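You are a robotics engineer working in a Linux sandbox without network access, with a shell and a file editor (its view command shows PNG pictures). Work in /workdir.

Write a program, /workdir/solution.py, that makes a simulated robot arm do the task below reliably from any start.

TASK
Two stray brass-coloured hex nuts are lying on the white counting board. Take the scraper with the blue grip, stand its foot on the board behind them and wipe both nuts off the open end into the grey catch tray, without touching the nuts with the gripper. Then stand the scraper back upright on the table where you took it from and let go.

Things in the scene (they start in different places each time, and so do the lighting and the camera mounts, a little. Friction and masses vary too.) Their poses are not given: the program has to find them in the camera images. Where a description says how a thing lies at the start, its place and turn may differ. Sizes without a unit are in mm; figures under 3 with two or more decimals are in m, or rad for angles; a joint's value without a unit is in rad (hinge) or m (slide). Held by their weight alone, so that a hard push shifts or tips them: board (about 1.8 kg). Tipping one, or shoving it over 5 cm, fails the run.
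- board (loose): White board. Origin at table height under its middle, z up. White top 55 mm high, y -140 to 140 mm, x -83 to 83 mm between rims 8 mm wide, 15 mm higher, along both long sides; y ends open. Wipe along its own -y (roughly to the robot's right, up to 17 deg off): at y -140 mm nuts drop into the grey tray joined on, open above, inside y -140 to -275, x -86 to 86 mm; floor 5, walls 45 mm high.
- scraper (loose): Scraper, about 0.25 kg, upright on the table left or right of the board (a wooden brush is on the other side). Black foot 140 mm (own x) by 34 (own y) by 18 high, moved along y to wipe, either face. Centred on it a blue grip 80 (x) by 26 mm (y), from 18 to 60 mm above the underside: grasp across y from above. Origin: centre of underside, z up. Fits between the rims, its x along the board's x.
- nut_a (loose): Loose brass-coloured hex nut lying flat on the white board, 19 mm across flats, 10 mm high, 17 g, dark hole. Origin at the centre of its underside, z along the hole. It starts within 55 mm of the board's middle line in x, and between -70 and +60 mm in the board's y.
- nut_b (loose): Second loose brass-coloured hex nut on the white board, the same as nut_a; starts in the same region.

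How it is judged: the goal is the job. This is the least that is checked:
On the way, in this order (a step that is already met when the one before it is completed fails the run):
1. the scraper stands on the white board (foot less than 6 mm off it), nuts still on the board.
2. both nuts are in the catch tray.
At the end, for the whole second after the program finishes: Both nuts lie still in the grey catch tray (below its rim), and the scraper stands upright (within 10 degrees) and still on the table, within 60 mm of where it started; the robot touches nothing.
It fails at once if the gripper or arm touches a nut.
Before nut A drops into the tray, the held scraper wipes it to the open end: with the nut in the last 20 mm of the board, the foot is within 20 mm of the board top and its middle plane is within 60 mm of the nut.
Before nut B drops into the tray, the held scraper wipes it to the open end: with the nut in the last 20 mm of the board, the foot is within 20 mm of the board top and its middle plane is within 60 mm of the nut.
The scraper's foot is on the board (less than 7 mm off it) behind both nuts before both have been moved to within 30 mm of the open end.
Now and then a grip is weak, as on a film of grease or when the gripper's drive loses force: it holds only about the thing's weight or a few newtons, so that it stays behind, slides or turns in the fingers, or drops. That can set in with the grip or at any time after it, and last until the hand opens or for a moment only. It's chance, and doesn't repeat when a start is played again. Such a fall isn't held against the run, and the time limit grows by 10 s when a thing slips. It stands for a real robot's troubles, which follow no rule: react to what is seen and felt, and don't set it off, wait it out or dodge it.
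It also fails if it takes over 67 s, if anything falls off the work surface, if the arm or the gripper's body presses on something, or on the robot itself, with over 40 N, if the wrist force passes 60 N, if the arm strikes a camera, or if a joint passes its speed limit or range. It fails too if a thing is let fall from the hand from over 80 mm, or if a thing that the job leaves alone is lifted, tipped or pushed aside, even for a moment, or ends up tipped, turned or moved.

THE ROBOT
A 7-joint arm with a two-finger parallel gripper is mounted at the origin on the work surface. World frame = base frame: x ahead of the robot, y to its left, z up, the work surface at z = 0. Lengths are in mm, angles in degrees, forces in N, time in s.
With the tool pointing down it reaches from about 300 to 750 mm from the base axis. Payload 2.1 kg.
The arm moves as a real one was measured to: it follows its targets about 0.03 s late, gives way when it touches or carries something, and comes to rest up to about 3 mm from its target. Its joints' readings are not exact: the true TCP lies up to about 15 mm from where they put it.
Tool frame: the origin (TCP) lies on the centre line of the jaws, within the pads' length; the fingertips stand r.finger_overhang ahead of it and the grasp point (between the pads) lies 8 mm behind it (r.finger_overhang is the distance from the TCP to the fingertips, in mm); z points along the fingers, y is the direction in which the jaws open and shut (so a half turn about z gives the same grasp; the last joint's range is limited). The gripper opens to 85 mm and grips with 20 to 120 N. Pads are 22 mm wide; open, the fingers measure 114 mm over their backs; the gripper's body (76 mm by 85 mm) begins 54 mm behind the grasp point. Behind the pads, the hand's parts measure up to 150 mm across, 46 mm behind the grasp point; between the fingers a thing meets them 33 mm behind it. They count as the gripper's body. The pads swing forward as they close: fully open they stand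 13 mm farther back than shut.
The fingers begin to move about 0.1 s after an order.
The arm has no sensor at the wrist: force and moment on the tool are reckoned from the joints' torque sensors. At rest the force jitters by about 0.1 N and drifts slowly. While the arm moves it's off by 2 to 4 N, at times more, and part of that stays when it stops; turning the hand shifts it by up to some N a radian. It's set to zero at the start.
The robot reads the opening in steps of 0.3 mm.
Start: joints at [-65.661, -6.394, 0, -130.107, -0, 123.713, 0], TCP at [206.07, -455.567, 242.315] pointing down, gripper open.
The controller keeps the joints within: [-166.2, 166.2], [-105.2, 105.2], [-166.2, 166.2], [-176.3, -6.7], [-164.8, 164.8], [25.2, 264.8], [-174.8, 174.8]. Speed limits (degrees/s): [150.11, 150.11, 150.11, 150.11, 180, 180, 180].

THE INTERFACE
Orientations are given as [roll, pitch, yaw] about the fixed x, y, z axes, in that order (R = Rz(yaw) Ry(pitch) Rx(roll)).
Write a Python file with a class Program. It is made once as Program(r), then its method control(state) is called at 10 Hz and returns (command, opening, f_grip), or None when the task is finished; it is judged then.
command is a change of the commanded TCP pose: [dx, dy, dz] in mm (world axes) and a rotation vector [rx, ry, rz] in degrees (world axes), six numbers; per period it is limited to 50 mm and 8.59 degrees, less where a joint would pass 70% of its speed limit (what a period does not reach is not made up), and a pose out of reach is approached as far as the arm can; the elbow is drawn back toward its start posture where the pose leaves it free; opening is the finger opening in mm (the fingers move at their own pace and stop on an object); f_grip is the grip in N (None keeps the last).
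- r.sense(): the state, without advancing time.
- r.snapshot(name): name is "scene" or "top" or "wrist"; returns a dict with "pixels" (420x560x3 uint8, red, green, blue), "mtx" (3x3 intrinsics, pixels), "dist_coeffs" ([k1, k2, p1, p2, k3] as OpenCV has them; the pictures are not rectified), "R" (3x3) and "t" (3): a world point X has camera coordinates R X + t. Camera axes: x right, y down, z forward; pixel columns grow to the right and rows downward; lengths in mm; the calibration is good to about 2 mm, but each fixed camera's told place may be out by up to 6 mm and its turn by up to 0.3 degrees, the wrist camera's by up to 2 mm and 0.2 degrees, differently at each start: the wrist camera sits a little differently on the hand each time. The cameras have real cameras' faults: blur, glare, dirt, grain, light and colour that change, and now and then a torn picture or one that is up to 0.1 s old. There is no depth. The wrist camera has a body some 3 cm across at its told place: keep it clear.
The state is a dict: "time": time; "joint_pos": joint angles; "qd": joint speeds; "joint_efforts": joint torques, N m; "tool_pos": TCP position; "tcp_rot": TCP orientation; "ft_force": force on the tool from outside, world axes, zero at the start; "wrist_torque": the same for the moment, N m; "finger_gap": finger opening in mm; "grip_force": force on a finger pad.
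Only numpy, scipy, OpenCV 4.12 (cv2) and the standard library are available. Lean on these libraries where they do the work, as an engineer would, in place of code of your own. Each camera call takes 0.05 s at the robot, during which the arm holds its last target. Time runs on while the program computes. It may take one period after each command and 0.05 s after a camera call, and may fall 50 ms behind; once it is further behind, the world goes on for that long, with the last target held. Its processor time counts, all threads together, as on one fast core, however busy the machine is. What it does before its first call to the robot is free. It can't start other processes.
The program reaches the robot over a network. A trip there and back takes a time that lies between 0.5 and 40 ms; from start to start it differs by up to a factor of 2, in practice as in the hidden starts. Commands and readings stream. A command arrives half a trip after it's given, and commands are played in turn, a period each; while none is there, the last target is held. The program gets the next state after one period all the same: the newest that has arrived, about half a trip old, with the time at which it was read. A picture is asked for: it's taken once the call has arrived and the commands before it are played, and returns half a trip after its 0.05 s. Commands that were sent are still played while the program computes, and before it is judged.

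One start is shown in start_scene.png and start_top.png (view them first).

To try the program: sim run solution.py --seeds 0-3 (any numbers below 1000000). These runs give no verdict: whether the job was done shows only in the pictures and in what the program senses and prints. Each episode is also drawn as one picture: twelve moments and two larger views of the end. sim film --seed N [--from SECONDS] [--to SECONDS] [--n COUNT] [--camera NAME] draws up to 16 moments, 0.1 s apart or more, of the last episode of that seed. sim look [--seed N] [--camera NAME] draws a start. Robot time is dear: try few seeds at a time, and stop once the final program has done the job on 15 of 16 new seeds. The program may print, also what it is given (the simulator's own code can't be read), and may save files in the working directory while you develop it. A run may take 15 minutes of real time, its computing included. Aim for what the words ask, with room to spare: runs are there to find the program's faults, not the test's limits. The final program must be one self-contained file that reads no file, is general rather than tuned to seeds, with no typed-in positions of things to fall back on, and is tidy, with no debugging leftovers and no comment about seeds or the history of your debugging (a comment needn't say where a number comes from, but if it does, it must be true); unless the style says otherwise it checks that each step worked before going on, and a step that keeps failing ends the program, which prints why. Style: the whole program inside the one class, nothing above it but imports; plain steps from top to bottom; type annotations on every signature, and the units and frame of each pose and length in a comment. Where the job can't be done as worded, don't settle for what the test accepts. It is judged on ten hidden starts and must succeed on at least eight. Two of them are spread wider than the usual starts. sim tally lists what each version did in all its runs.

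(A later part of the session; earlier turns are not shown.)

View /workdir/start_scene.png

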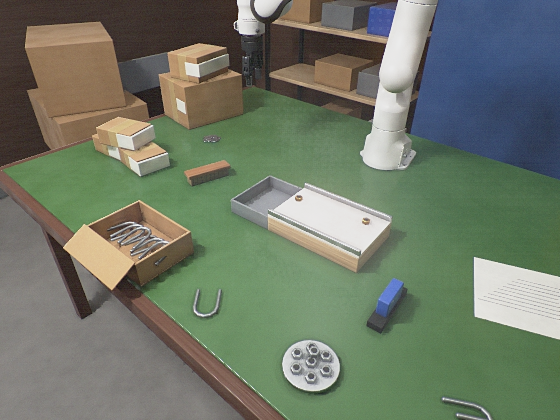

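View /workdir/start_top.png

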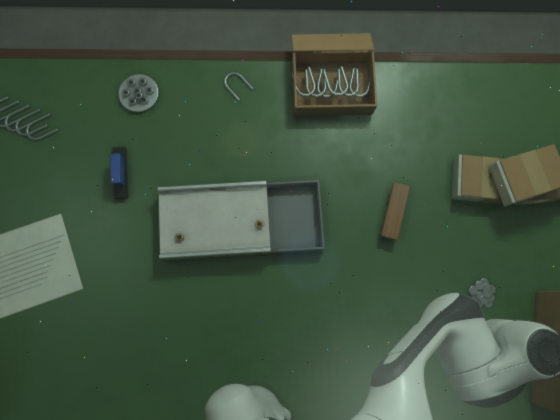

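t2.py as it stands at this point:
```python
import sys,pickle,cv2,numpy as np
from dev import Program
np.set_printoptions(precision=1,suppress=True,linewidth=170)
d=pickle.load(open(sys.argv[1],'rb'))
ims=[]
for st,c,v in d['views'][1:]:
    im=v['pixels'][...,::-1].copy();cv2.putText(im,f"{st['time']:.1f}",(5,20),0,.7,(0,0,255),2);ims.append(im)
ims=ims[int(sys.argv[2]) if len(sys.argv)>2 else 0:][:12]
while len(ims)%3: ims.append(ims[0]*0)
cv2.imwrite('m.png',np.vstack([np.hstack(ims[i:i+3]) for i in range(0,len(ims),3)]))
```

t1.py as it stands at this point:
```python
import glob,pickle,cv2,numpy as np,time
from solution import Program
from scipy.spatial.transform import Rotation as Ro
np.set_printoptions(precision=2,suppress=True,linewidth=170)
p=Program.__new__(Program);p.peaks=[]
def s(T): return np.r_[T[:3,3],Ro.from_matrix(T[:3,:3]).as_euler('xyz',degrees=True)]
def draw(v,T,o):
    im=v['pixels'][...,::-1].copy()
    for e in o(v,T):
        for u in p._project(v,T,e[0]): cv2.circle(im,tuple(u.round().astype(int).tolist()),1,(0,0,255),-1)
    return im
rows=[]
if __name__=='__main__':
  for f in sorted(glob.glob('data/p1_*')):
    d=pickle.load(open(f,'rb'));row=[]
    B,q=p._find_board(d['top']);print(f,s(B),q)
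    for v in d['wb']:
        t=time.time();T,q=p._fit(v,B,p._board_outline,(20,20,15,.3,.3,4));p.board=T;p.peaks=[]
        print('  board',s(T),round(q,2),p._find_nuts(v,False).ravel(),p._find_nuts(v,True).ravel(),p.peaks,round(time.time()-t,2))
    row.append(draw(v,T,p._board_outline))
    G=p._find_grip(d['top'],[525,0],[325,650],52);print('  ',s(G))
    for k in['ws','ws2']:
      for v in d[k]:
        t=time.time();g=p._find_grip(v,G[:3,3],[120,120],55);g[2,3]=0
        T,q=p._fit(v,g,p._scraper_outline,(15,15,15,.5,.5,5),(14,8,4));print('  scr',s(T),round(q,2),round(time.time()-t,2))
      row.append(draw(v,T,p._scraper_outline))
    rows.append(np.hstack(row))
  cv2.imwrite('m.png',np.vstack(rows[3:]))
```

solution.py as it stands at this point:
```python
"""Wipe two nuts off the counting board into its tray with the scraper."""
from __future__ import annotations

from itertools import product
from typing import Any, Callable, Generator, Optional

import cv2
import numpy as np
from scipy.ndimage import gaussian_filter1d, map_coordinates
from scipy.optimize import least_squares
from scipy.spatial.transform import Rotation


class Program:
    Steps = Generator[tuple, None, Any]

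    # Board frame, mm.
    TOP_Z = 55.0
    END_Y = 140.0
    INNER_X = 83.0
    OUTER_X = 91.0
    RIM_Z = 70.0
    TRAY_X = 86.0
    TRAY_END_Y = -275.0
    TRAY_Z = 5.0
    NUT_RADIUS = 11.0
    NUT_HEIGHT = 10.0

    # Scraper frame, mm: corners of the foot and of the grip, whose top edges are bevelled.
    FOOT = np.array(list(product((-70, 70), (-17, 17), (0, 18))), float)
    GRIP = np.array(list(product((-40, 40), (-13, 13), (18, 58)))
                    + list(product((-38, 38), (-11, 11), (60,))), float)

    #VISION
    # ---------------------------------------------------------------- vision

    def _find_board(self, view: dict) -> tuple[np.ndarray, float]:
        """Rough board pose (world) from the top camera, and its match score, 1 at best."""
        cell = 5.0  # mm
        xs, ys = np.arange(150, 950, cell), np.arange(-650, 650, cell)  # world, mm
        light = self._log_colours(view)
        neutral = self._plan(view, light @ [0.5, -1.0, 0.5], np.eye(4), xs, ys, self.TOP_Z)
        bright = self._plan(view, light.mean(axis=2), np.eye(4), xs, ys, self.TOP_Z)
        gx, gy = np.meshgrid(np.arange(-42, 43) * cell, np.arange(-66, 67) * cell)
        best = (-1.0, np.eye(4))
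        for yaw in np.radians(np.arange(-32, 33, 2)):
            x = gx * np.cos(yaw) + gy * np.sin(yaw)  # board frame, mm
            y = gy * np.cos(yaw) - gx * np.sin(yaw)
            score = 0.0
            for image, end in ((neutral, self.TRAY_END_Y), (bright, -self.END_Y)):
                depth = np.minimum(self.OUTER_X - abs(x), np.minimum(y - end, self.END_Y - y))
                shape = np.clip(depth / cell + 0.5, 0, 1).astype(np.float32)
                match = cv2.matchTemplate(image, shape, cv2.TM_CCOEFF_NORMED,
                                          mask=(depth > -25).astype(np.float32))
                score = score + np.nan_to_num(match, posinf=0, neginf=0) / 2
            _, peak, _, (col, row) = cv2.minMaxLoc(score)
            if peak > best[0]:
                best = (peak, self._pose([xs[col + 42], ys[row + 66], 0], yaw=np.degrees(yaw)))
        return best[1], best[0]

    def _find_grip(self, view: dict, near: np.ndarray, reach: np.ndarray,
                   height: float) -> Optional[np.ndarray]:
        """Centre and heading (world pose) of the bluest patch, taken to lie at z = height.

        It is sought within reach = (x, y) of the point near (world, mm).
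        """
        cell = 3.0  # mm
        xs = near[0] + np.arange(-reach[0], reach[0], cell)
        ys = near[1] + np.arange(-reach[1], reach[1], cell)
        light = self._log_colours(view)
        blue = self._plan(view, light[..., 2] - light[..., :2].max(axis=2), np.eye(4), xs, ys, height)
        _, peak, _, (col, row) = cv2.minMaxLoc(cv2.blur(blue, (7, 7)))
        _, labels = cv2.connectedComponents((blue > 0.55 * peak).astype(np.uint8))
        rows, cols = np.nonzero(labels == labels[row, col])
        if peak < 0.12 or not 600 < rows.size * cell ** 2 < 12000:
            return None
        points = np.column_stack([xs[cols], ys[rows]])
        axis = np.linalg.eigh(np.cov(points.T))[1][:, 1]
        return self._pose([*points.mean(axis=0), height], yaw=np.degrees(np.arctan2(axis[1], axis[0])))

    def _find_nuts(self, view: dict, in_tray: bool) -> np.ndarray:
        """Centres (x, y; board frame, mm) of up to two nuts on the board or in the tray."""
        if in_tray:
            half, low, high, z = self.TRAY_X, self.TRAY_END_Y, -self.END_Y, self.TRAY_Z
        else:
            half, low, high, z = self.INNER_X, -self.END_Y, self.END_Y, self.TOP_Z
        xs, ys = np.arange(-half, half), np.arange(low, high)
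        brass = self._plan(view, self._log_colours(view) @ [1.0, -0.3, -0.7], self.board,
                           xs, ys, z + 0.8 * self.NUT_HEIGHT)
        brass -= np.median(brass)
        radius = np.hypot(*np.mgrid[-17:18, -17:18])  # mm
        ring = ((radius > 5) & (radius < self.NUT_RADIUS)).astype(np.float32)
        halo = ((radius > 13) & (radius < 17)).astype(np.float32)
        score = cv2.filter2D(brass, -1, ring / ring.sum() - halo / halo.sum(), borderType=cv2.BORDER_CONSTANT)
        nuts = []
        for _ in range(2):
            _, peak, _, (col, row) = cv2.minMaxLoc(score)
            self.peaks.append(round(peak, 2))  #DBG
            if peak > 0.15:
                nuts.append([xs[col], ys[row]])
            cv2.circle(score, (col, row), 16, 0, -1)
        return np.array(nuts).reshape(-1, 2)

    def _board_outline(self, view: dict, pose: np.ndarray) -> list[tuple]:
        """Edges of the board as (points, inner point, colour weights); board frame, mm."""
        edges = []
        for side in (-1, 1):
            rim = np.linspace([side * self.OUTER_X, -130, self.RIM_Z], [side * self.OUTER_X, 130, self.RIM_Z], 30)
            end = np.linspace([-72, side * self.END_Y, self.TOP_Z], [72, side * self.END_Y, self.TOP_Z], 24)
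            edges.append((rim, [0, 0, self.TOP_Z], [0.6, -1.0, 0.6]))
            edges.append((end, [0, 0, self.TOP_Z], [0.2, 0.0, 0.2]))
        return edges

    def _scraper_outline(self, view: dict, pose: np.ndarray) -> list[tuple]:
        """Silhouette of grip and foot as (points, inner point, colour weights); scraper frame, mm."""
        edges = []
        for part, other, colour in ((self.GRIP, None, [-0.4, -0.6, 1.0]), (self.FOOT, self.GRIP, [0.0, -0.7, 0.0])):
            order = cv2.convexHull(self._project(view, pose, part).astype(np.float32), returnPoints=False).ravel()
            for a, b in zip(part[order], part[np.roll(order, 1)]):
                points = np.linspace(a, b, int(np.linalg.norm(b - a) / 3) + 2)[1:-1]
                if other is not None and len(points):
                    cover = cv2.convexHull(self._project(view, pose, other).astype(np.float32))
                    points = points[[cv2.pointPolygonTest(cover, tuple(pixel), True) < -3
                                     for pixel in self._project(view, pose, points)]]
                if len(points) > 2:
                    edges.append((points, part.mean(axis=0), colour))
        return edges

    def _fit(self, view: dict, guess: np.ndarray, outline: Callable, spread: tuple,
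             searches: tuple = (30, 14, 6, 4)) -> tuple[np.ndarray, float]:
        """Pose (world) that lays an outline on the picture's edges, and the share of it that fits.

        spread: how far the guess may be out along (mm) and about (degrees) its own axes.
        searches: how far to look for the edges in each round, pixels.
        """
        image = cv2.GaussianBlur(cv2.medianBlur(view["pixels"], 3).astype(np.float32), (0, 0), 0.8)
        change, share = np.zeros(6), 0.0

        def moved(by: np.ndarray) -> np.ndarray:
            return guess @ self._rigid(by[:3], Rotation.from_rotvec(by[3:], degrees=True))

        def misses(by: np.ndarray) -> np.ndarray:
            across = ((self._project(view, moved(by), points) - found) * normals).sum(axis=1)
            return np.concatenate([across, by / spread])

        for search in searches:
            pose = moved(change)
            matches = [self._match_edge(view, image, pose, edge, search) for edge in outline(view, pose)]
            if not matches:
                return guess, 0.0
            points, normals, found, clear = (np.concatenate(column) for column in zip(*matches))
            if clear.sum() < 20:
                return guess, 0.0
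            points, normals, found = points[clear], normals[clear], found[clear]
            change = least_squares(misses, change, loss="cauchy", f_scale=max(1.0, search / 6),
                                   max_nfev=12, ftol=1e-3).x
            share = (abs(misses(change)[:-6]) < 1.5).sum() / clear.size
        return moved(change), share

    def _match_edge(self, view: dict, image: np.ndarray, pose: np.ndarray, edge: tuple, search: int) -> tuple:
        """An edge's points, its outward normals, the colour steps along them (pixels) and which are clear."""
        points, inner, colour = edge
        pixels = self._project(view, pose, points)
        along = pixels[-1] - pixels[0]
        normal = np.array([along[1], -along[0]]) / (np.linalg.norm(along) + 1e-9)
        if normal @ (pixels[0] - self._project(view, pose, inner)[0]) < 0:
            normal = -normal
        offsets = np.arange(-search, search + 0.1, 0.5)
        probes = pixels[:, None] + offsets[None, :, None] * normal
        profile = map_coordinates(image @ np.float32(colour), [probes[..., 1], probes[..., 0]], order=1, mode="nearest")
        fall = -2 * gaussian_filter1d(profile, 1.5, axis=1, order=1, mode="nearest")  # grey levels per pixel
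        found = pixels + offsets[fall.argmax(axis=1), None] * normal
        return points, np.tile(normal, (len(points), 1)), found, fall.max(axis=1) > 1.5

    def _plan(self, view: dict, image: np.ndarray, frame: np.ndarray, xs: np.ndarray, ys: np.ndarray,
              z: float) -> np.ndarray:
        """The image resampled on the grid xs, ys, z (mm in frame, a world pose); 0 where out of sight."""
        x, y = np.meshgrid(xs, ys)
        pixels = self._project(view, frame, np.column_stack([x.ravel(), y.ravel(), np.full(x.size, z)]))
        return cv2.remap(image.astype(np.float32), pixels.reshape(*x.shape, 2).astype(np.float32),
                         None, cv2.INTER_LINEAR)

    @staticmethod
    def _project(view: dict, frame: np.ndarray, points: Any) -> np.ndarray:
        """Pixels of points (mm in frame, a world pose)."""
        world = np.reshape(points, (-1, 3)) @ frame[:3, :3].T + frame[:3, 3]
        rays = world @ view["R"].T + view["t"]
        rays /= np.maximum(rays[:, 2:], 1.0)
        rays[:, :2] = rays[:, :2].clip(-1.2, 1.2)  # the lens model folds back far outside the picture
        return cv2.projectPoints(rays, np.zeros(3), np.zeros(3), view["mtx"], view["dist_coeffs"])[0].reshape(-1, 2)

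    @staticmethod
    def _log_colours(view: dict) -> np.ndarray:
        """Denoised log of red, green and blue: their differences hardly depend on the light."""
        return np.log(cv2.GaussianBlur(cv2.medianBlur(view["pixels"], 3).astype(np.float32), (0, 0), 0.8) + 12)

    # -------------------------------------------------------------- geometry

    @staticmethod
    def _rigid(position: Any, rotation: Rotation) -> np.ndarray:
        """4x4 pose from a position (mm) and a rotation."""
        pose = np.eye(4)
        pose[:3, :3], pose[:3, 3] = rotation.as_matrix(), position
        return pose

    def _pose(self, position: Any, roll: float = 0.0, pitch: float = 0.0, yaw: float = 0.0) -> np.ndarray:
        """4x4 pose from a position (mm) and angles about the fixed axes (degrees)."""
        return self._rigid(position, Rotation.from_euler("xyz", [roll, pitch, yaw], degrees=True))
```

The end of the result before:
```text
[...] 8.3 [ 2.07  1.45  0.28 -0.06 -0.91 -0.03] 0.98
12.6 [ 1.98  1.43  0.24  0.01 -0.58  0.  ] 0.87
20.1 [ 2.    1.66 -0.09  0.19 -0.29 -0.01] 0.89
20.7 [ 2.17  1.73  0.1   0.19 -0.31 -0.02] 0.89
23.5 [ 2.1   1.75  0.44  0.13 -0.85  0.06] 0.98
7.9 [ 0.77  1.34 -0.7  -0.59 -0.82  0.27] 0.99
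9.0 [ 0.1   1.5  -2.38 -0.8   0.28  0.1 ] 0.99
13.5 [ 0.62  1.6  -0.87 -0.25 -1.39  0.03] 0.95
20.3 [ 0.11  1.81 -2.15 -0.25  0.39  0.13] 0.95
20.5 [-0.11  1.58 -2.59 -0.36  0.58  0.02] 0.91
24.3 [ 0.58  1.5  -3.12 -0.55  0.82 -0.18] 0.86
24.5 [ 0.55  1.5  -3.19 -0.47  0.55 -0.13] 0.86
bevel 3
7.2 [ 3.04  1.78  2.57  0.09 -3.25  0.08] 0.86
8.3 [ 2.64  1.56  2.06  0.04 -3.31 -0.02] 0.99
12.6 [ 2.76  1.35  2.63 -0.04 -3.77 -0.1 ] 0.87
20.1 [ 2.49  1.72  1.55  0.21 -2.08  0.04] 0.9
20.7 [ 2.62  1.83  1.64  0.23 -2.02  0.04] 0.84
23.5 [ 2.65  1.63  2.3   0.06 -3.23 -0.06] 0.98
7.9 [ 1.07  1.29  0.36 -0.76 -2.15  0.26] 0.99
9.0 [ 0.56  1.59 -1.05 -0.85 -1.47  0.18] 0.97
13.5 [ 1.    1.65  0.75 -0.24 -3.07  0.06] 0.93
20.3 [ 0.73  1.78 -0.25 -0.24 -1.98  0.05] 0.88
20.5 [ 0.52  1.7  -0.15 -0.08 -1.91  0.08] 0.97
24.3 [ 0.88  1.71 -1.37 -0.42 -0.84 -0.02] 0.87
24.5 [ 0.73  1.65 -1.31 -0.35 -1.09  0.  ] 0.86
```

```bash
cd /workdir; cat > ed.py <<'E'
def sub(old,new,f='/workdir/dev.py'):
    s=open(f).read(); assert s.count(old)==1,(s.count(old),old); open(f,'w').write(s.replace(old,new))
def between(a,b,new,f='/workdir/dev.py'):
    s=open(f).read(); i=s.index(a); j=s.index(b,i); open(f,'w').write(s[:i]+new+s[j:])
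E
cat > e1.py <<'E'
from ed import *
between("    GRIP = np.array(","    # The tool's pose",'''    GRIP = np.array([*product((-40, 40), (-11, 11), (18, 58)), *product((-38, 38), (-13, 13), (18, 58)),
                     *product((-38, 38), (-11, 11), (60,))], float)
    GRIP_CENTRE_Z = 39.0
''')
sub("whose top edges are bevelled","whose edges are bevelled")
sub('''                yield from self._let_go()
                continue
''','''                yield from self._recover()
                continue
''')
between("    def _measure_scraper","    def _take_scraper",'''    def _measure_scraper(self) -> Steps:
        """Measure the scraper with the wrist camera, from close above it."""
        for shift in (0, 20, -20, 0):  # of the viewpoint along the scraper's y, mm
            spot = self._turned_for_wrist(self._level(self.scraper))
            yield from self._travel(spot @ self._pose([0, shift, 130], roll=180))
            pose = self._find_scraper(self._snapshot("wrist"), spot[:2, 3])
            if pose is None:
                continue
            self.scraper = self._turned_for_wrist(self._without_hand_tilt(pose))
            if np.linalg.norm(pose[:3, 3] - spot[:3, 3]) > 40:
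                continue
            if self._tilt(pose) > 45:
                raise self.Failed("the scraper has toppled, and its grip cannot be taken from above")
            if self.home is None:
                self.home = self.scraper
            return
        raise self.Failed("the wrist camera does not show the scraper")

''')
sub('''        yield from self._move(grasp @ self._pose([0, 0, -50]), 150)
        if (yield from self._move(grasp, 80, limit=15)):''','''        yield from self._move(grasp @ self._pose([0, 0, -55]), 100)
        if (yield from self._move(grasp, 70, limit=15)):''')
between("    def _check_hold","    def _touch_down",'''    def _check_hold(self) -> Steps:
        """Measure the scraper in the hand with the wrist camera; it must sit as it was grasped."""
        yield from self._wait(1)
        for _ in range(2):
            view = self._snapshot("wrist")
            planned = self._tool() @ np.linalg.inv(self.GRASP)  # scraper pose, world
            pose, share = self._fit(view, planned, self._held_outline, (5, 2, 5, 0.5, 2, 0.5), (24, 10, 4))
            slip = np.linalg.inv(planned) @ pose
            self._dbg("hold", slip, share)  #DBG
            if share > 0.55 and abs(slip[0, 3]) < 8 and abs(slip[2, 3]) < 6 and self._tilt(slip) < 4:
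                self.in_hand = np.linalg.inv(self.GRASP) @ self._pose(slip[:3, 3])
                return
            yield from self._wait(1)
        raise self.Slipped("the scraper has moved in the fingers")

''')
sub('''                yield from self._step(self._pose([0, 0, self._tool()[2, 3] - self.command[2, 3]]) @ self.command)
                yield from self._wait(1)
''','''                ease = self._tool()[2, 3] - 1.5 - self.command[2, 3]  # mm
                yield from self._step(self._pose([0, 0, ease]) @ self.command)
                yield from self._wait(1)
''')
sub("is felt, and ease off.","is felt, and ease off to a light touch.")
sub("for _ in range(16):\n            yield from self._step(self._pose([0, 0, -0.8])","for _ in range(18):\n            yield from self._step(self._pose([0, 0, -1])")
sub('''    def _let_go(self)''','''    def _recover(self) -> Steps:
        """After a slip: stand the scraper down if it is still in the fingers, let go and look again."""
        x, y, z, _ = np.linalg.inv(self.board) @ self.scraper[:, 3]  # board frame, mm
        at_board = abs(x) < self.OUTER_X and self.TRAY_END_Y - 20 < y < self.END_Y + 30
        still_held = self.holding and self.state["finger_gap"] > 20
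        self.holding = False
        if still_held:
            if at_board and z > self.RIM_Z:
                spots = np.arange(-110.0, 111.0)  # the foot's y, board frame, mm
                free = spots[(abs(spots[:, None] - self.nuts[:, 1]) > 35).all(axis=1)]
                yield from self._move(self._tool_for([0, free[abs(free - y).argmin()], z]), self.WIPE_SPEED)
            ground = self.TOP_Z if at_board else 0.0  # board frame, mm
            yield from self._move(self._pose([0, 0, ground - 4 - z]) @ self.command, 40, limit=8)
            self.scraper = self._held()
        yield from self._let_go()
        if at_board and len(self.nuts):
            known = self.nuts
            yield from self._measure_board(0)
            if len(self.nuts) < len(known):  # the scraper may hide one
                self.nuts = np.vstack([self.nuts, known])

    def _let_go(self)''')
sub('''    def _measure_board(self) -> Steps:
        """Measure the board and the nuts on it with the wrist camera."""
        wanted = 2 if self.home is None else 1
''','''    def _measure_board(self, wanted: int) -> Steps:
        """Measure the board and the nuts on it, at least the wanted number, with the wrist camera."""
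''')
sub('''        yield from self._measure_board()
        for''','''        yield from self._measure_board(2)
        for''')
sub("            yield from self._measure_board()\n","            yield from self._measure_board(1)\n")
sub('''        duration = max(np.linalg.norm(shift) / speed, np.linalg.norm(turn) / 50, wrist / 65, 0.3)  # s
        count = int(np.ceil(duration / self.PERIOD))
''','''        duration = max(np.linalg.norm(shift) / speed, np.linalg.norm(turn) / 50, wrist / 65, 0.04)  # s
        count = int(np.ceil(max(duration, np.sqrt(duration)) / self.PERIOD))  # short moves are eased more
''')
sub('''    def _find_nuts(''','''    def _find_scraper(self, view: dict, near: np.ndarray) -> Optional[np.ndarray]:
        """The scraper's pose (world) in a wrist picture, sought about near (x, y; world, mm).

        It may stand, lean or lie, on the table or on the board.
        """
        best, best_share = None, 0.55
        attitudes = ((0, 0), (95, 0), (-95, 0), (25, 0), (-25, 0), (0, 15), (0, -15))  # roll, pitch, degrees
        for (roll, pitch), ground in product(attitudes, (0.0, self.TOP_Z)):
            attitude = self._pose([0, 0, 0], roll, pitch) @ self._pose([0, 0, -self.GRIP_CENTRE_Z])
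            rise = -(np.vstack([self.FOOT, self.GRIP]) @ attitude[2, :3] + attitude[2, 3]).min()  # mm
            grip = self._find_grip(view, near, np.array([150, 150]), self.board[2, 3] + ground + rise)
            if grip is None:
                continue
            pose, share = self._fit(view, grip @ attitude, self._scraper_outline, (15, 15, 15, 2, 2, 5), (16, 8, 4))
            self._dbg("scraper", roll, pitch, ground, pose, share)  #DBG
            if share > best_share:
                best, best_share = pose, share
            if best_share > 0.75:
                break
        return best

    def _find_nuts(''')
sub('''    def _fit(self''','''    def _held_outline(self, view: dict, pose: np.ndarray) -> list[tuple]:
        """The part of the scraper's outline that the closed fingers leave in sight."""
        edges = [(points[points[:, 0] < -10], *rest) for points, *rest in self._scraper_outline(view, pose)]
        return [edge for edge in edges if len(edge[0]) > 2]

    def _fit(self''')
E
python3 e1.py; rm data/r_*; sim run dev.py --seeds 8,9,11,12 | grep -v "nut peak"
```

```text
seed 8: ran (26.68 s, 0.46 s of it while the program computed)
  peaks (forces smoothed over 0.04 s; joint_speed as a share of its limit): {'wrist_N': 6.71, 'joint_speed': 0.3}
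  printed:
    3.5 board [571.4, 188.9, 5.4, -0.1, -1.0, 10.3] 1.0
    5.0 scraper 0 0 0.0 [497.2, 404.0, 5.5, -1.2, 0.8, -172.1] 0.8
    7.7 hold [1.2, 1.0, 0.4, 0.3, 0.6, -0.0] 0.97
    8.8 hold [0.9, 0.7, -0.2, 0.2, 0.6, -0.1] 0.99
    10.4 hold [1.0, -0.3, -0.7, 0.2, 0.8, -0.2] 0.98
    12.1 touch [-1.4, 57.6, 53.8, -0.0, 0.1, 0.1] [37.9, -161.5, 57.3, -1.3, -0.0, 2.5]
    16.6 hold [0.9, 0.6, -0.3, 0.2, 0.6, -0.1] 0.99
    17.2 hold [1.4, 0.7, 0.2, 0.1, 0.6, -0.1] 1.0
    19.5 hold [0.3, 1.5, -0.3, 0.2, 0.7, -0.0] 0.98
    21.6 touch [-34.3, 221.9, 0.5, 1.2, 0.2, -2.4] [-1.7, 0.1, 0.3, -0.1, 0.0, 0.0]
    23.7 scraper 0 0 0.0 [496.6, 400.7, 5.8, -0.9, 1.3, -172.3] 0.91
    Done: both nuts are in the tray and the scraper is back.
    /workdir/data/r_567_189.pkl
seed 9: ran (30.58 s, 0.57 s of it while the program computed)
  peaks (forces smoothed over 0.04 s; joint_speed as a share of its limit): {'wrist_N': 7.6, 'joint_speed': 0.25}
  printed:
    3.0 board [500.7, 28.1, 4.5, -0.5, -0.6, 10.1] 1.0
    5.3 scraper 0 0 0.0 [383.8, -461.0, 5.8, 1.0, 0.3, 152.5] 0.87
    8.0 hold [1.3, 1.9, -0.1, -0.1, -1.1, 0.1] 0.97
    9.1 hold [1.1, 2.1, -0.4, 0.1, -1.3, 0.1] 0.97
    13.2 hold [0.6, 2.7, -0.9, 0.1, -0.4, 0.2] 0.96
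    14.8 touch [-1.9, 107.3, 55.6, -0.1, 0.3, 0.0] [-191.7, 568.8, 65.4, 0.4, -0.7, 37.5]
    20.0 hold [0.7, 2.2, -0.8, 0.1, -0.4, 0.1] 0.91
    20.6 hold [1.0, 2.1, -0.3, 0.2, -0.4, 0.2] 0.96
    23.4 hold [0.6, 1.2, -0.4, -0.1, -1.2, 0.1] 0.96
    25.4 touch [-198.6, -459.8, -1.1, -0.8, 0.7, -37.5] [-1.7, 0.3, 0.6, 0.2, 0.2, 0.0]
    27.5 scraper 0 0 0.0 [383.2, -458.1, 5.5, 1.0, 1.0, 152.8] 0.79
    Done: both nuts are in the tray and the scraper is back.
    /workdir/data/r_498_30.pkl
seed 11: ran (32.98 s, 0.5 s of it while the program computed)
  peaks (forces smoothed over 0.04 s; joint_speed as a share of its limit): {'wrist_N': 7.55, 'joint_speed': 0.38}
  printed:
    3.2 board [430.8, 168.0, 3.1, 0.2, -0.8, -15.7] 1.0
    5.9 scraper 0 0 0.0 [528.8, 469.8, 5.6, -1.0, 0.2, 98.3] 1.0
    8.7 hold [0.2, 1.6, 0.2, 0.2, -1.2, 0.1] 1.0
    9.7 hold [0.0, 1.9, -0.3, 0.2, -1.2, 0.0] 0.98
    12.6 hold [0.6, 1.0, -0.7, 0.1, -0.4, -0.0] 0.98
    14.9 touch [-1.8, 119.2, 55.1, 0.0, 0.2, 0.1] [-175.2, 94.6, 54.6, 0.0, 0.5, -113.9]
    20.3 hold [-0.6, 1.9, -1.3, 0.2, 0.3, -0.0] 0.98
    20.9 hold [0.3, 2.1, -0.9, 0.3, -0.2, -0.0] 0.97
    25.0 hold [-0.3, 2.1, -0.5, 0.3, -0.7, -0.0] 1.0
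    27.0 touch [13.0, 316.6, 1.1, -0.1, 0.2, 114.0] [-0.7, 1.1, 0.7, 0.2, 0.1, 0.0]
    29.0 scraper 0 0 0.0 [526.6, 469.4, 5.8, -1.3, -0.3, 98.4] 1.0
    Done: both nuts are in the tray and the scraper is back.
    /workdir/data/r_428_168.pkl
seed 12: ran (30.37 s, 0.45 s of it while the program computed)
  peaks (forces smoothed over 0.04 s; joint_speed as a share of its limit): {'wrist_N': 7.88, 'joint_speed': 0.33}
  printed:
    3.4 board [610.5, 152.5, 6.6, -0.2, -0.9, -10.6] 1.0
    5.2 scraper 0 0 0.0 [619.7, -245.6, 7.8, 0.4, 0.2, -178.2] 0.9
    7.9 hold [0.3, 1.2, -0.8, -0.0, -0.3, 0.2] 0.88
    9.0 hold [0.2, 1.2, -1.4, -0.0, -0.3, 0.1] 0.95
    12.6 hold [-0.1, 1.5, -1.3, 0.0, -0.1, 0.2] 1.0
    15.1 touch [-0.6, 118.8, 55.6, 0.0, 0.1, -0.1] [24.5, 514.9, 58.0, 0.2, -0.5, -12.5]
    20.6 hold [-0.2, 1.1, -1.6, 0.0, 0.4, 0.1] 1.0
    21.2 hold [0.4, 1.2, -0.9, 0.0, 0.2, 0.1] 0.99
    23.4 hold [-0.1, 0.5, -1.3, 0.0, -0.3, 0.0] 0.96
    25.6 touch [84.2, -389.5, -2.4, 0.1, 0.7, 12.4] [-1.2, 0.3, -0.5, 0.2, 0.1, 0.1]
    27.7 scraper 0 0 0.0 [618.9, -245.0, 7.4, 0.4, 0.5, -178.2] 0.84
    Done: both nuts are in the tray and the scraper is back.
    /workdir/data/r_607_154.pkl
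seed 8 drawn, picture: /workdir/pics/film_24_8.png
seed 9 drawn, picture: /workdir/pics/film_24_9.png
seed 11 drawn, picture: /workdir/pics/film_24_11.png
seed 12 drawn, picture: /workdir/pics/film_24_12.png
4 run
```

View /workdir/pics/film_24_11.png

```bash
cd /workdir; sim run dev.py --seeds 13-18 | grep -v "hold.* \(0\.[89].*\|1\.0\)$" | grep -v drawn
```

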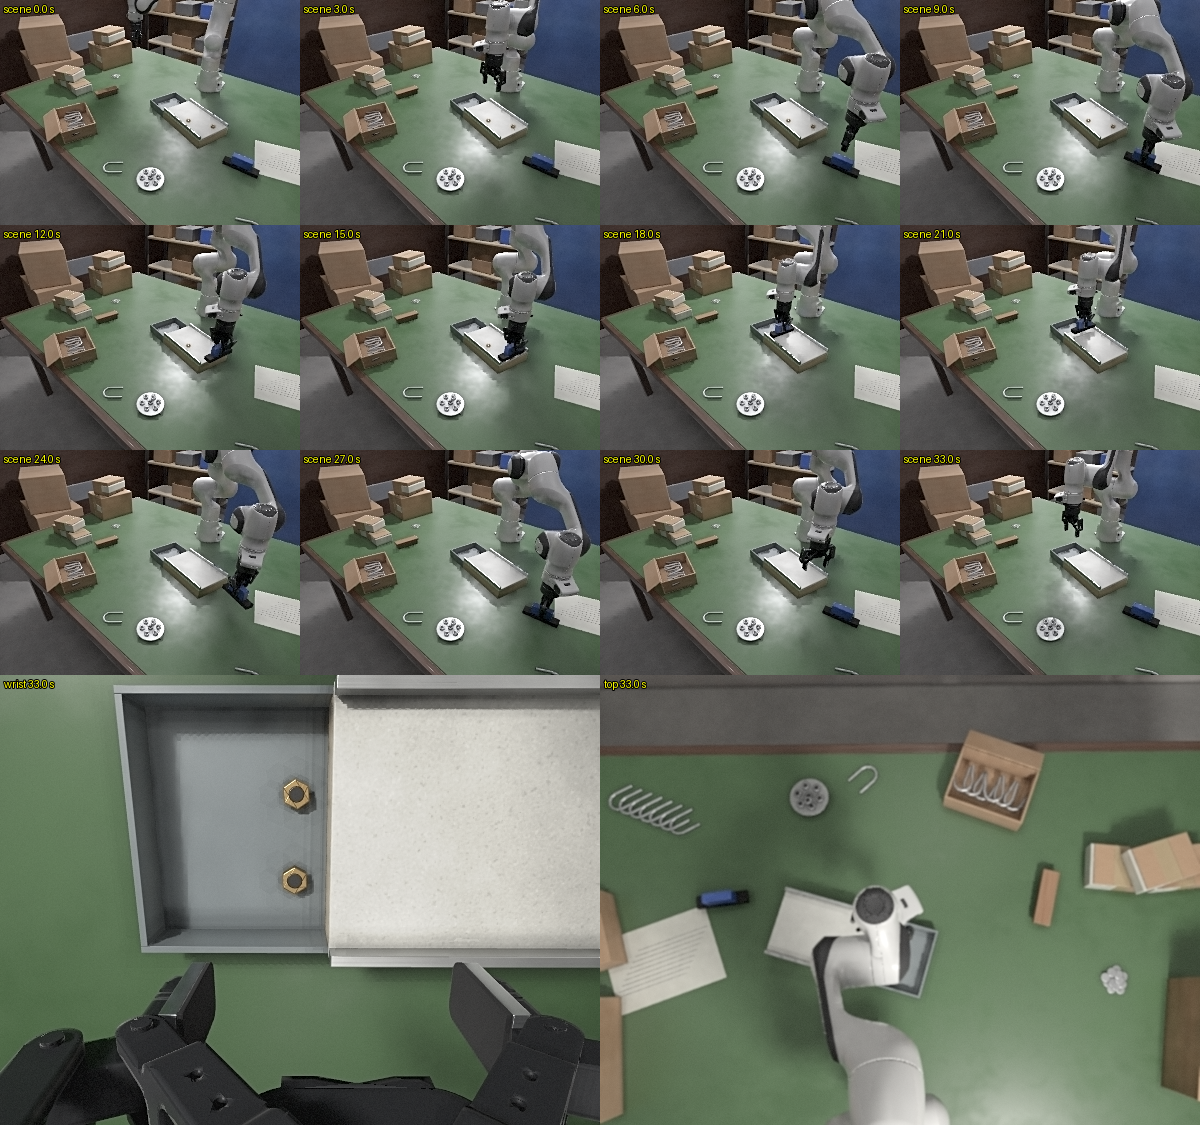

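```text
seed 13: ran (32.26 s, 0.91 s of it while the program computed)
  peaks (forces smoothed over 0.04 s; joint_speed as a share of its limit): {'wrist_N': 7.28, 'joint_speed': 0.29}
  printed:
    3.6 board [464.5, 204.6, 4.6, -0.0, -0.7, -7.7] 1.0
    3.6 nut peak False 0.33 40.0 -3.0
    3.6 nut peak False 0.31 -43.0 45.0
    6.1 scraper 0 0 0.0 [431.0, -392.2, 4.9, -1.0, 0.8, 79.5] 1.0
    15.9 touch [-1.2, 91.0, 55.6, -0.3, 0.1, -0.1] [-681.0, -82.2, 67.6, 0.5, 0.3, 92.7]
    26.5 touch [46.2, -593.7, -0.4, 0.1, -0.7, -92.8] [-0.3, -1.5, 1.0, -0.2, 0.2, -0.0]
    28.7 scraper 0 0 0.0 [428.1, -390.2, 5.2, -1.0, 0.7, 79.4] 1.0
    30.9 nut peak True 0.39 -39.0 -172.0
    30.9 nut peak True 0.37 37.0 -173.0
    Done: both nuts are in the tray and the scraper is back.
    /workdir/data/r_462_205.pkl
seed 14: ran (30.28 s, 0.47 s of it while the program computed)
  peaks (forces smoothed over 0.04 s; joint_speed as a share of its limit): {'wrist_N': 6.93, 'joint_speed': 0.56}
  printed:
    3.5 board [641.9, 118.8, 6.2, -0.6, -0.8, 12.8] 1.0
    3.5 nut peak False 0.33 -28.0 -24.0
    3.5 nut peak False 0.33 16.0 25.0
    5.7 scraper 0 0 0.0 [463.0, 324.6, 5.3, -0.8, -0.8, 114.1] 0.93
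    14.0 touch [-1.7, 72.8, 54.6, -0.0, 0.2, 0.0] [183.2, 91.4, 56.4, -1.5, 0.1, 78.7]
    24.8 touch [-129.4, 236.0, 2.5, 0.0, 1.6, -78.7] [-0.4, -2.1, -0.2, -0.1, 0.1, 0.0]
    26.8 scraper 0 0 0.0 [460.9, 321.7, 5.4, -0.8, -0.7, 114.0] 0.89
    29.0 nut peak True 0.38 -25.0 -166.0
    29.0 nut peak True 0.35 23.0 -167.0
    Done: both nuts are in the tray and the scraper is back.
    /workdir/data/r_638_120.pkl
seed 15: ran (27.96 s, 0.74 s of it while the program computed)
  peaks (forces smoothed over 0.04 s; joint_speed as a share of its limit): {'wrist_N': 8.18, 'joint_speed': 0.32}
  printed:
    3.2 board [513.4, 79.0, 5.3, -0.1, -0.9, -15.2] 1.0
    3.2 nut peak False 0.37 -28.0 -103.0
    3.2 nut peak False 0.35 -22.0 56.0
    4.7 scraper 0 0 0.0 [452.4, 361.2, 6.0, -0.9, 0.6, 164.7] 0.93
    12.2 touch [-1.4, 103.8, 55.1, -0.0, 0.1, 0.1] [128.7, -148.7, 55.9, -1.1, -0.3, 0.2]
    22.7 touch [-131.4, 253.2, 2.6, 1.0, 0.4, -0.1] [-1.3, -0.6, -0.2, -0.1, -0.0, 0.0]
    24.7 scraper 0 0 0.0 [451.7, 358.3, 6.5, -1.1, 0.3, 164.6] 0.95
    26.6 nut peak True 0.41 -38.0 -168.0
    26.6 nut peak True 0.38 -10.0 -168.0
    Done: both nuts are in the tray and the scraper is back.
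    /workdir/data/r_510_81.pkl
seed 16: ran (67.81 s, 1.42 s of it while the program computed)
  peaks (forces smoothed over 0.04 s; joint_speed as a share of its limit): {'wrist_N': 16.87, 'joint_speed': 0.35}
  printed:
    3.3 board [652.0, 95.2, 6.7, -0.0, -0.9, -4.8] 1.0
    3.3 nut peak False 0.31 6.0 81.0
    3.3 nut peak False 0.3 -32.0 -7.0
    5.6 scraper 0 0 0.0 [433.6, -367.5, 4.4, -0.7, 0.3, 78.7] 0.7
    5.6 scraper 0 0 55.0 [431.4, -355.9, 36.1, -2.7, -0.0, 79.2] 0.6
    5.6 scraper 95 0 0.0 [401.3, -372.4, -27.8, 76.0, 3.7, 79.2] 0.42
    5.6 scraper 95 0 55.0 [402.2, -355.5, 60.3, 87.9, 14.1, 80.6] 0.27
    5.6 scraper -95 0 0.0 [479.7, -385.9, -15.2, -64.3, 4.3, 78.2] 0.25
    5.6 scraper -95 0 55.0 [477.3, -368.6, 63.1, -96.0, -2.4, 84.0] 0.16
    5.6 scraper 25 0 0.0 [433.0, -372.6, -4.8, 0.7, 0.6, 78.4] 0.67
    5.6 scraper 25 0 55.0 [427.4, -337.9, 87.7, 21.0, -0.8, 88.5] 0.14
    5.6 scraper -25 0 0.0 [441.2, -373.8, -3.5, -8.7, 0.5, 79.4] 0.55
    5.6 scraper -25 0 55.0 [437.3, -336.9, 69.4, -2.9, -1.2, 79.3] 0.42
    5.6 scraper 0 15 0.0 [435.2, -358.0, 21.0, -3.7, 0.2, 78.7] 0.59
    5.6 scraper 0 15 55.0 [435.5, -358.1, 38.1, -7.6, 25.1, 77.5] 0.64
    5.6 scraper 0 -15 0.0 [435.1, -355.8, 13.7, -0.8, -12.7, 79.2] 0.73
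    5.6 scraper 0 -15 55.0 [440.0, -336.4, -3.5, 0.4, -0.9, 78.8] 0.49
    8.8 hold [3.4, 1.1, -13.5, -0.3, -3.2, -0.1] 0.67
    9.0 s: the scraper has moved in the fingers; taking the scraper again.
    11.8 scraper 0 0 0.0 [437.1, -360.3, 14.7, -1.5, 12.2, 78.8] 0.74
    11.8 scraper 0 0 55.0 [439.5, -336.3, 62.4, -5.5, -1.4, 78.8] 0.46
    11.8 scraper 95 0 0.0 [400.6, -378.6, -30.8, 94.7, 28.5, 80.2] 0.46
    11.8 scraper 95 0 55.0 [404.9, -358.2, 60.7, 93.3, 1.3, 78.7] 0.25
    11.8 scraper -95 0 0.0 [475.8, -391.4, -18.9, -75.7, -1.2, 76.3] 0.3
    11.8 scraper -95 0 55.0 [480.7, -369.9, 65.8, -114.9, 29.4, 78.8] 0.23
    11.8 scraper 25 0 0.0 [435.3, -367.9, 6.2, -0.9, 0.0, 78.6] 0.93
    22.2 touch [-0.4, 118.5, 54.4, -0.1, 0.0, 0.0] [-596.9, 110.4, -87.4, -12.7, 1.4, 96.1]
    32.4 s: the foot met something above the table; taking the scraper again.
    34.9 scraper 0 0 0.0 [434.9, -359.8, 5.2, -0.8, -0.0, 79.1] 0.88
    43.9 s: the foot met something above the table; taking the scraper again.
    46.4 scraper 0 0 0.0 [435.8, -353.5, 13.4, -1.2, 9.4, 79.4] 0.8
    49.5 s: the scraper has moved in the fingers; taking the scraper again.
    52.2 scraper 0 0 0.0 [435.3, -359.0, 6.2, -0.7, -0.1, 79.5] 0.93
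    61.8 touch [-175.9, -468.7, 14.6, -0.1, 12.8, -96.3] [-0.2, -0.7, 6.0, -0.0, 0.1, -0.1]
    64.1 scraper 0 0 0.0 [435.7, -359.7, 4.2, -0.7, 0.4, 78.9] 0.88
    66.5 nut peak True 0.34 -24.0 -166.0
    66.5 nut peak True 0.34 4.0 -166.0
    Done: both nuts are in the tray and the scraper is back.
    /workdir/data/r_649_96.pkl
seed 17: ran (28.62 s, 0.68 s of it while the program computed)
  peaks (forces smoothed over 0.04 s; joint_speed as a share of its limit): {'wrist_N': 7.15, 'joint_speed': 0.26}
  printed:
    3.1 board [510.9, 81.2, 5.7, -0.3, -0.9, -4.2] 0.95
    3.1 nut peak False 0.32 -3.0 39.0
    3.1 nut peak False 0.32 37.0 -56.0
    4.8 scraper 0 0 0.0 [377.8, 388.0, 4.9, -0.2, 0.9, -166.4] 0.88
    7.7 hold [1.0, 1.1, -0.3, -0.2, 0.5, 0.0] 0.78
    12.7 touch [-1.8, 87.5, 53.5, 0.1, 0.1, 0.1] [81.1, -242.4, 54.0, -0.6, 0.0, -17.7]
    23.1 touch [-154.2, 293.6, 2.6, 0.7, -0.1, 17.8] [-1.2, -0.3, 0.2, -0.0, 0.0, 0.0]
    25.2 scraper 0 0 0.0 [377.3, 386.3, 5.7, -0.4, 0.8, -166.6] 0.87
    27.3 nut peak True 0.39 0.0 -168.0
    27.3 nut peak True 0.38 42.0 -169.0
    Done: both nuts are in the tray and the scraper is back.
    /workdir/data/r_508_83.pkl
seed 18: ran (32.27 s, 0.78 s of it while the program computed)
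  peaks (forces smoothed over 0.04 s; joint_speed as a share of its limit): {'wrist_N': 5.23, 'joint_speed': 0.36}
  printed:
    3.4 board [447.0, 138.5, 5.0, -0.1, -0.9, -13.9] 1.0
    3.4 nut peak False 0.24 14.0 -99.0
    3.4 nut peak False 0.15 -32.0 55.0
    6.1 scraper 0 0 0.0 [483.5, 478.6, 6.8, -1.5, 0.1, 98.9] 0.92
    14.7 touch [-1.9, 102.4, 55.1, 0.0, 0.2, 0.1] [-233.4, 50.1, 54.9, -0.6, 0.7, -112.8]
    26.2 touch [-46.6, 336.5, 3.3, -0.6, -0.3, 112.9] [-0.6, 1.1, 1.1, 0.2, 0.1, 0.0]
    28.3 scraper 0 0 0.0 [480.4, 477.7, 6.9, -1.5, -0.3, 99.0] 0.9
    31.0 nut peak True 0.29 17.0 -166.0
    31.0 nut peak True 0.28 -25.0 -166.0
    Done: both nuts are in the tray and the scraper is back.
    /workdir/data/r_444_140.pkl
6 run
```

```bash
cd /workdir; python3 t2.py data/r_649_96.pkl; python3 -c "
import pickle,cv2,numpy as np
a=pickle.load(open('data/r_649_96.pkl','rb'))['views'][2][2]['pixels'];b=pickle.load(open('data/r_444_140.pkl','rb'))['views'][1][2]['pixels']
cv2.imwrite('m2.png',np.hstack([cv2.resize(a[80:360,200:420],None,fx=3,fy=3),cv2.resize(b,None,fx=2,fy=2)])[...,::-1])"
```

View /workdir/m2.png

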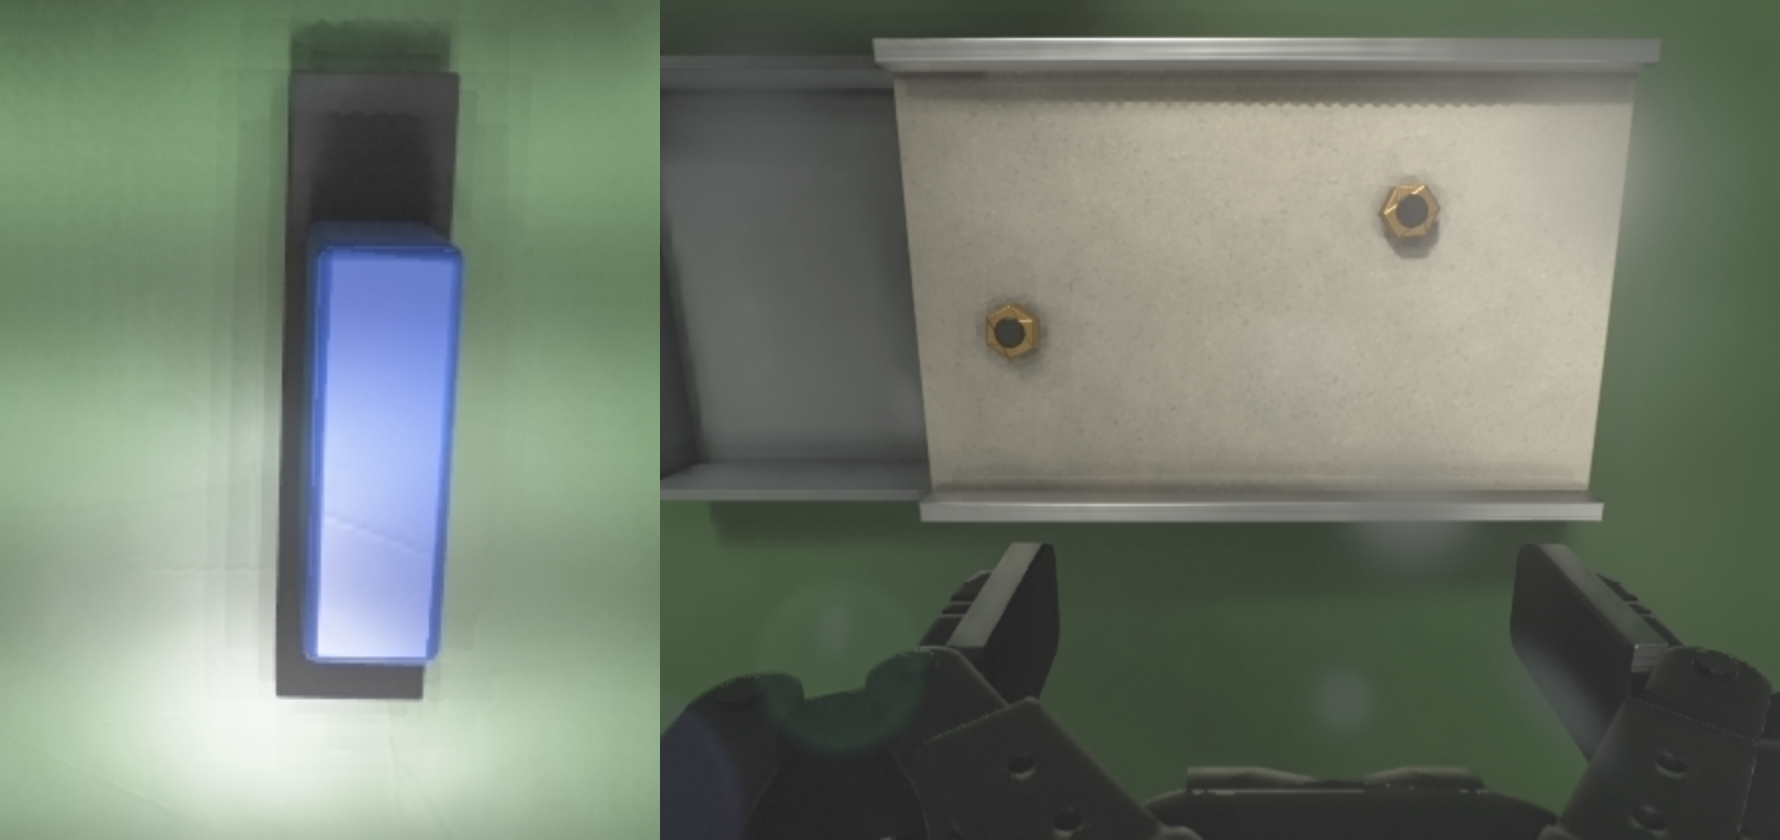

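```bash
cd /workdir; cat > e2.py <<'E'
from ed import *
between("    def _find_scraper(","    def _find_nuts(",'''    def _find_scraper(self, view: dict, near: np.ndarray) -> Optional[np.ndarray]:
        """The scraper's pose (world) in a wrist picture, sought about near (x, y; world, mm).

        It starts standing on the table; once handled, it may also lean, lie or be on the board.
        """
        cases = [((0, 0), 0.0)]  # roll and pitch, degrees; height of the ground, mm
        if self.home is not None:
            attitudes = ((0, 0), (95, 0), (-95, 0), (25, 0), (-25, 0), (0, 15), (0, -15))
            cases = list(product(attitudes, (0.0, self.TOP_Z)))
        best, best_score = None, 0.55
        for (roll, pitch), ground in cases:
            standing = roll == pitch == 0
            attitude = self._pose([0, 0, 0], roll, pitch) @ self._pose([0, 0, -self.GRIP_CENTRE_Z])
            rise = -(np.vstack([self.FOOT, self.GRIP]) @ attitude[2, :3] + attitude[2, 3]).min()  # mm
            grip = self._find_grip(view, near, np.array([150, 150]), self.board[2, 3] + ground + rise)
            if grip is None:
                continue
            spread = (15, 15, 3, 1.5, 1.5, 5) if standing else (15, 15, 15, 10, 10, 5)
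            for shift in (0, -7, 7) if standing else (0,):  # along the grip, mm: glare displaces the patch
                pose, share = self._fit(view, grip @ attitude @ self._pose([shift, 0, 0]),
                                        self._scraper_outline, spread, (8, 4) if standing else (16, 8, 4))
                self._dbg("scraper", roll, pitch, ground, shift, pose, share)  #DBG
                score = share if standing else share - 0.1
                if score > best_score:
                    best, best_score = pose, score
            if best_score > 0.75:
                break
        return best

''')
between("        def misses(","        for search in",'''        def misses(by: np.ndarray) -> np.ndarray:
            return ((self._project(view, moved(by), points) - found) * normals).sum(axis=1)

        def costs(by: np.ndarray) -> np.ndarray:
            # Stray edge points are discounted, the departure from the guess is not.
            scale = max(1.0, search / 6)  # pixels
            ratio = misses(by) / scale
            return np.concatenate([0.5 * scale * np.sign(ratio) * np.sqrt(np.log1p(ratio ** 2)), by / spread])

''')
between("            change = least_squares(","        return moved(change)",'''            change = least_squares(costs, change, max_nfev=12, ftol=1e-3).x
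            share = (abs(misses(change)) < 1.5).sum() / clear.size
''')
sub("self._pose([0, 0, 10]) @ self.command, 40","self._pose([0, 0, 12]) @ self.command, 40")
E
python3 e2.py; cat > t5.py <<'E'
import sys,glob,pickle,cv2,numpy as np,time
from dev import Program
from t1 import s
p=Program.__new__(Program)
for f in sorted(glob.glob('data/r_*')):
    d=pickle.load(open(f,'rb'));print(f);p.board=d['board'];H=[]
    for st,c,v in d['views'][1:]:
        p.state=st;tool=p._tool();L=[];p._dbg=lambda *a:L.append(a);t=time.time()
        if st['finger_gap']<40:
            pl=tool@np.linalg.inv(p.GRASP)
            T,q=p._fit(v,pl,p._held_outline,(5,2,5,.5,2,.5),(24,10,4));H.append(np.r_[s(np.linalg.inv(pl)@T)[[0,2,4]],q])
        elif tool[2,3]<170:
            p.home=None;T=p._find_scraper(v,tool[:2,3]);print('  scr',s(T),[round(float(l[-1]),2) for l in L],round(time.time()-t,2))
        elif tool[2,3]>220:
            T,q=p._fit(v,p._level(p.board)@p._pose([15,-12,-5],yaw=2),p._board_outline,(20,20,15,1,1,4));p.board=T
            p._find_nuts(v,False);p._find_nuts(v,True);print('  brd',s(T),q,[l[2] for l in L])
        else:
            p._find_nuts(v,True);p._find_nuts(v,False);print('  tray',[l[2] for l in L])
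    H=np.array(H);print('  hold',H.min(0),H.max(0))
E
python3 t5.py
```

```text
data/r_428_168.pkl
  brd [430.8  168.     3.1    0.34  -0.73 -15.66] 1.0 [0.33, 0.19, 0.03, 0.02]
  scr [528.81 469.88   5.46  -0.98   0.2   98.31] [1.0, 1.0, 0.79] 0.12
  scr [526.6  469.28   5.8   -1.27  -0.14  98.41] [1.0, 1.0, 0.8] 0.12
  tray [0.4, 0.32, 0.04, 0.03]
  hold [-0.62 -1.34 -1.15  0.97] [0.58 0.05 0.37 1.  ]
data/r_444_140.pkl
  brd [446.87 138.51   5.     0.01  -0.72 -13.91] 1.0 [0.24, 0.15, 0.03, 0.03]
  scr [483.44 478.53   6.89  -1.42   0.07  98.92] [0.78, 0.91, 0.73] 0.13
  scr [480.33 477.62   6.85  -1.34  -0.35  99.  ] [0.84, 0.91, 0.64] 0.14
  tray [0.3, 0.28, 0.04, 0.04]
  hold [ 0.12 -0.54 -0.95  0.92] [ 0.97  0.1  -0.5   1.  ]
data/r_462_205.pkl
  brd [464.34 204.63   4.67  -0.09  -0.58  -7.71] 1.0 [0.33, 0.31, 0.02, 0.02]
  scr [ 430.94 -392.11    4.99   -0.95    0.7    79.44] [1.0, 0.86, 1.0] 0.11
  scr [ 428.05 -390.11    5.31   -0.96    0.62   79.44] [1.0, 0.83, 1.0] 0.11
  tray [0.39, 0.38, 0.03, 0.02]
  hold [-0.03  0.31 -0.15  0.89] [1.19 0.8  0.55 1.  ]
data/r_498_30.pkl
  brd [500.7   28.1    4.66  -0.51  -0.56  10.07] 1.0 [0.22, 0.2, 0.02, 0.02]
  scr [ 383.87 -460.86    5.73    0.86    0.3   152.58] [0.88, 0.72, 0.87] 0.14
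  scr [ 383.34 -458.05    5.24    0.86    0.98  152.76] [0.8, 0.55, 0.8] 0.18
  tray [0.29, 0.28, 0.03, 0.03]
  hold [ 0.51 -0.91 -0.81  0.91] [ 1.15 -0.34 -0.33  0.97]
data/r_508_83.pkl
  brd [510.78  81.24   5.77  -0.29  -0.69  -4.17] 0.9537037037037037 [0.32, 0.32, 0.03, 0.03]
  scr [ 377.78  388.02    4.99   -0.16    0.74 -166.38] [0.88, 0.69, 0.88] 0.1
  scr [ 377.28  386.38    5.73   -0.52    0.82 -166.61] [0.88, 0.71, 0.88] 0.11
  tray [0.39, 0.39, 0.07, 0.05]
  hold [ 0.18 -0.39  0.35  0.78] [1.41 0.15 0.68 0.92]
data/r_510_81.pkl
  brd [513.24  79.03   5.33  -0.1   -0.79 -15.15] 1.0 [0.37, 0.36, 0.05, 0.04]
  scr [452.31 361.12   6.15  -0.83   0.36 164.72] [0.93, 0.85, 0.95] 0.17
  scr [451.75 358.23   6.21  -1.08   0.51 164.61] [0.95, 0.79, 0.95] 0.19
  tray [0.41, 0.38, 0.03, 0.03]
  hold [-0.84 -0.82 -0.23  0.99] [ 0.43 -0.21  0.58  1.  ]
data/r_567_189.pkl
  brd [571.32 188.81   5.51  -0.12  -0.85  10.27] 1.0 [0.27, 0.24, 0.03, 0.02]
  scr [ 497.27  403.97    5.5    -1.09    0.88 -172.14] [0.81, 0.66, 0.81] 0.15
  scr [ 496.54  400.59    6.06   -0.78    1.24 -172.35] [0.9, 0.74, 0.91] 0.11
  tray [0.34, 0.24, 0.04, 0.03]
  hold [ 0.31 -0.77  0.41  0.98] [1.49 0.44 0.77 0.99]
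data/r_607_154.pkl
  brd [610.43 152.5    6.64  -0.14  -0.8  -10.63] 1.0 [0.36, 0.34, 0.07, 0.05]
  scr [ 619.68 -245.6     7.71    0.33    0.2  -178.3 ] [0.94, 0.66, 0.9] 0.11
  scr [ 619.14 -245.04    6.87    0.42    0.39 -178.15] [0.87, 0.71, 0.83] 0.12
  tray [0.38, 0.35, 0.03, 0.02]
  hold [-0.13 -1.52 -0.33  0.88] [ 0.43 -0.86  0.27  1.  ]
data/r_638_120.pkl
  brd [641.84 118.84   6.14  -0.52  -0.68  12.82] 1.0 [0.33, 0.33, 0.03, 0.02]
  scr [463.1  324.72   5.51  -1.09  -0.59 114.32] [0.92, 0.69, 0.92] 0.14
  scr [460.91 321.59   5.27  -0.8   -0.64 114.02] [0.91, 0.72, 0.91] 0.13
  tray [0.38, 0.35, 0.03, 0.03]
  hold [-2.53 -1.41 -0.91  0.9 ] [-2.1  -0.74  0.37  0.99]
data/r_649_96.pkl
  brd [652.    95.15   6.84  -0.05  -0.8   -4.82] 1.0 [0.31, 0.3, 0.02, 0.01]
  scr [ 433.74 -366.61    5.77   -0.91    0.22   78.82] [0.77, 0.76, 0.59] 0.17
  scr [ 435.26 -367.97    6.2    -0.9     0.18   78.65] [0.69, 0.91, 0.69] 0.1
  scr [ 434.82 -359.6     5.77   -0.71    0.01   79.02] [0.7, 0.88, 0.69] 0.08
  scr [ 434.41 -360.02    5.5    -0.72    0.22   79.34] [0.69, 0.88, 0.64] 0.13
  scr [ 435.24 -359.03    6.36   -0.62    0.05   79.5 ] [0.7, 0.94, 0.72] 0.15
  scr [ 435.75 -359.22    4.95   -0.68    0.23   78.96] [0.86, 0.88, 0.68] 0.14
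  tray [0.35, 0.34, 0.03, 0.03]
  hold [ -2.71 -12.71  -5.28   0.6 ] [7.2  0.91 7.09 1.  ]
```

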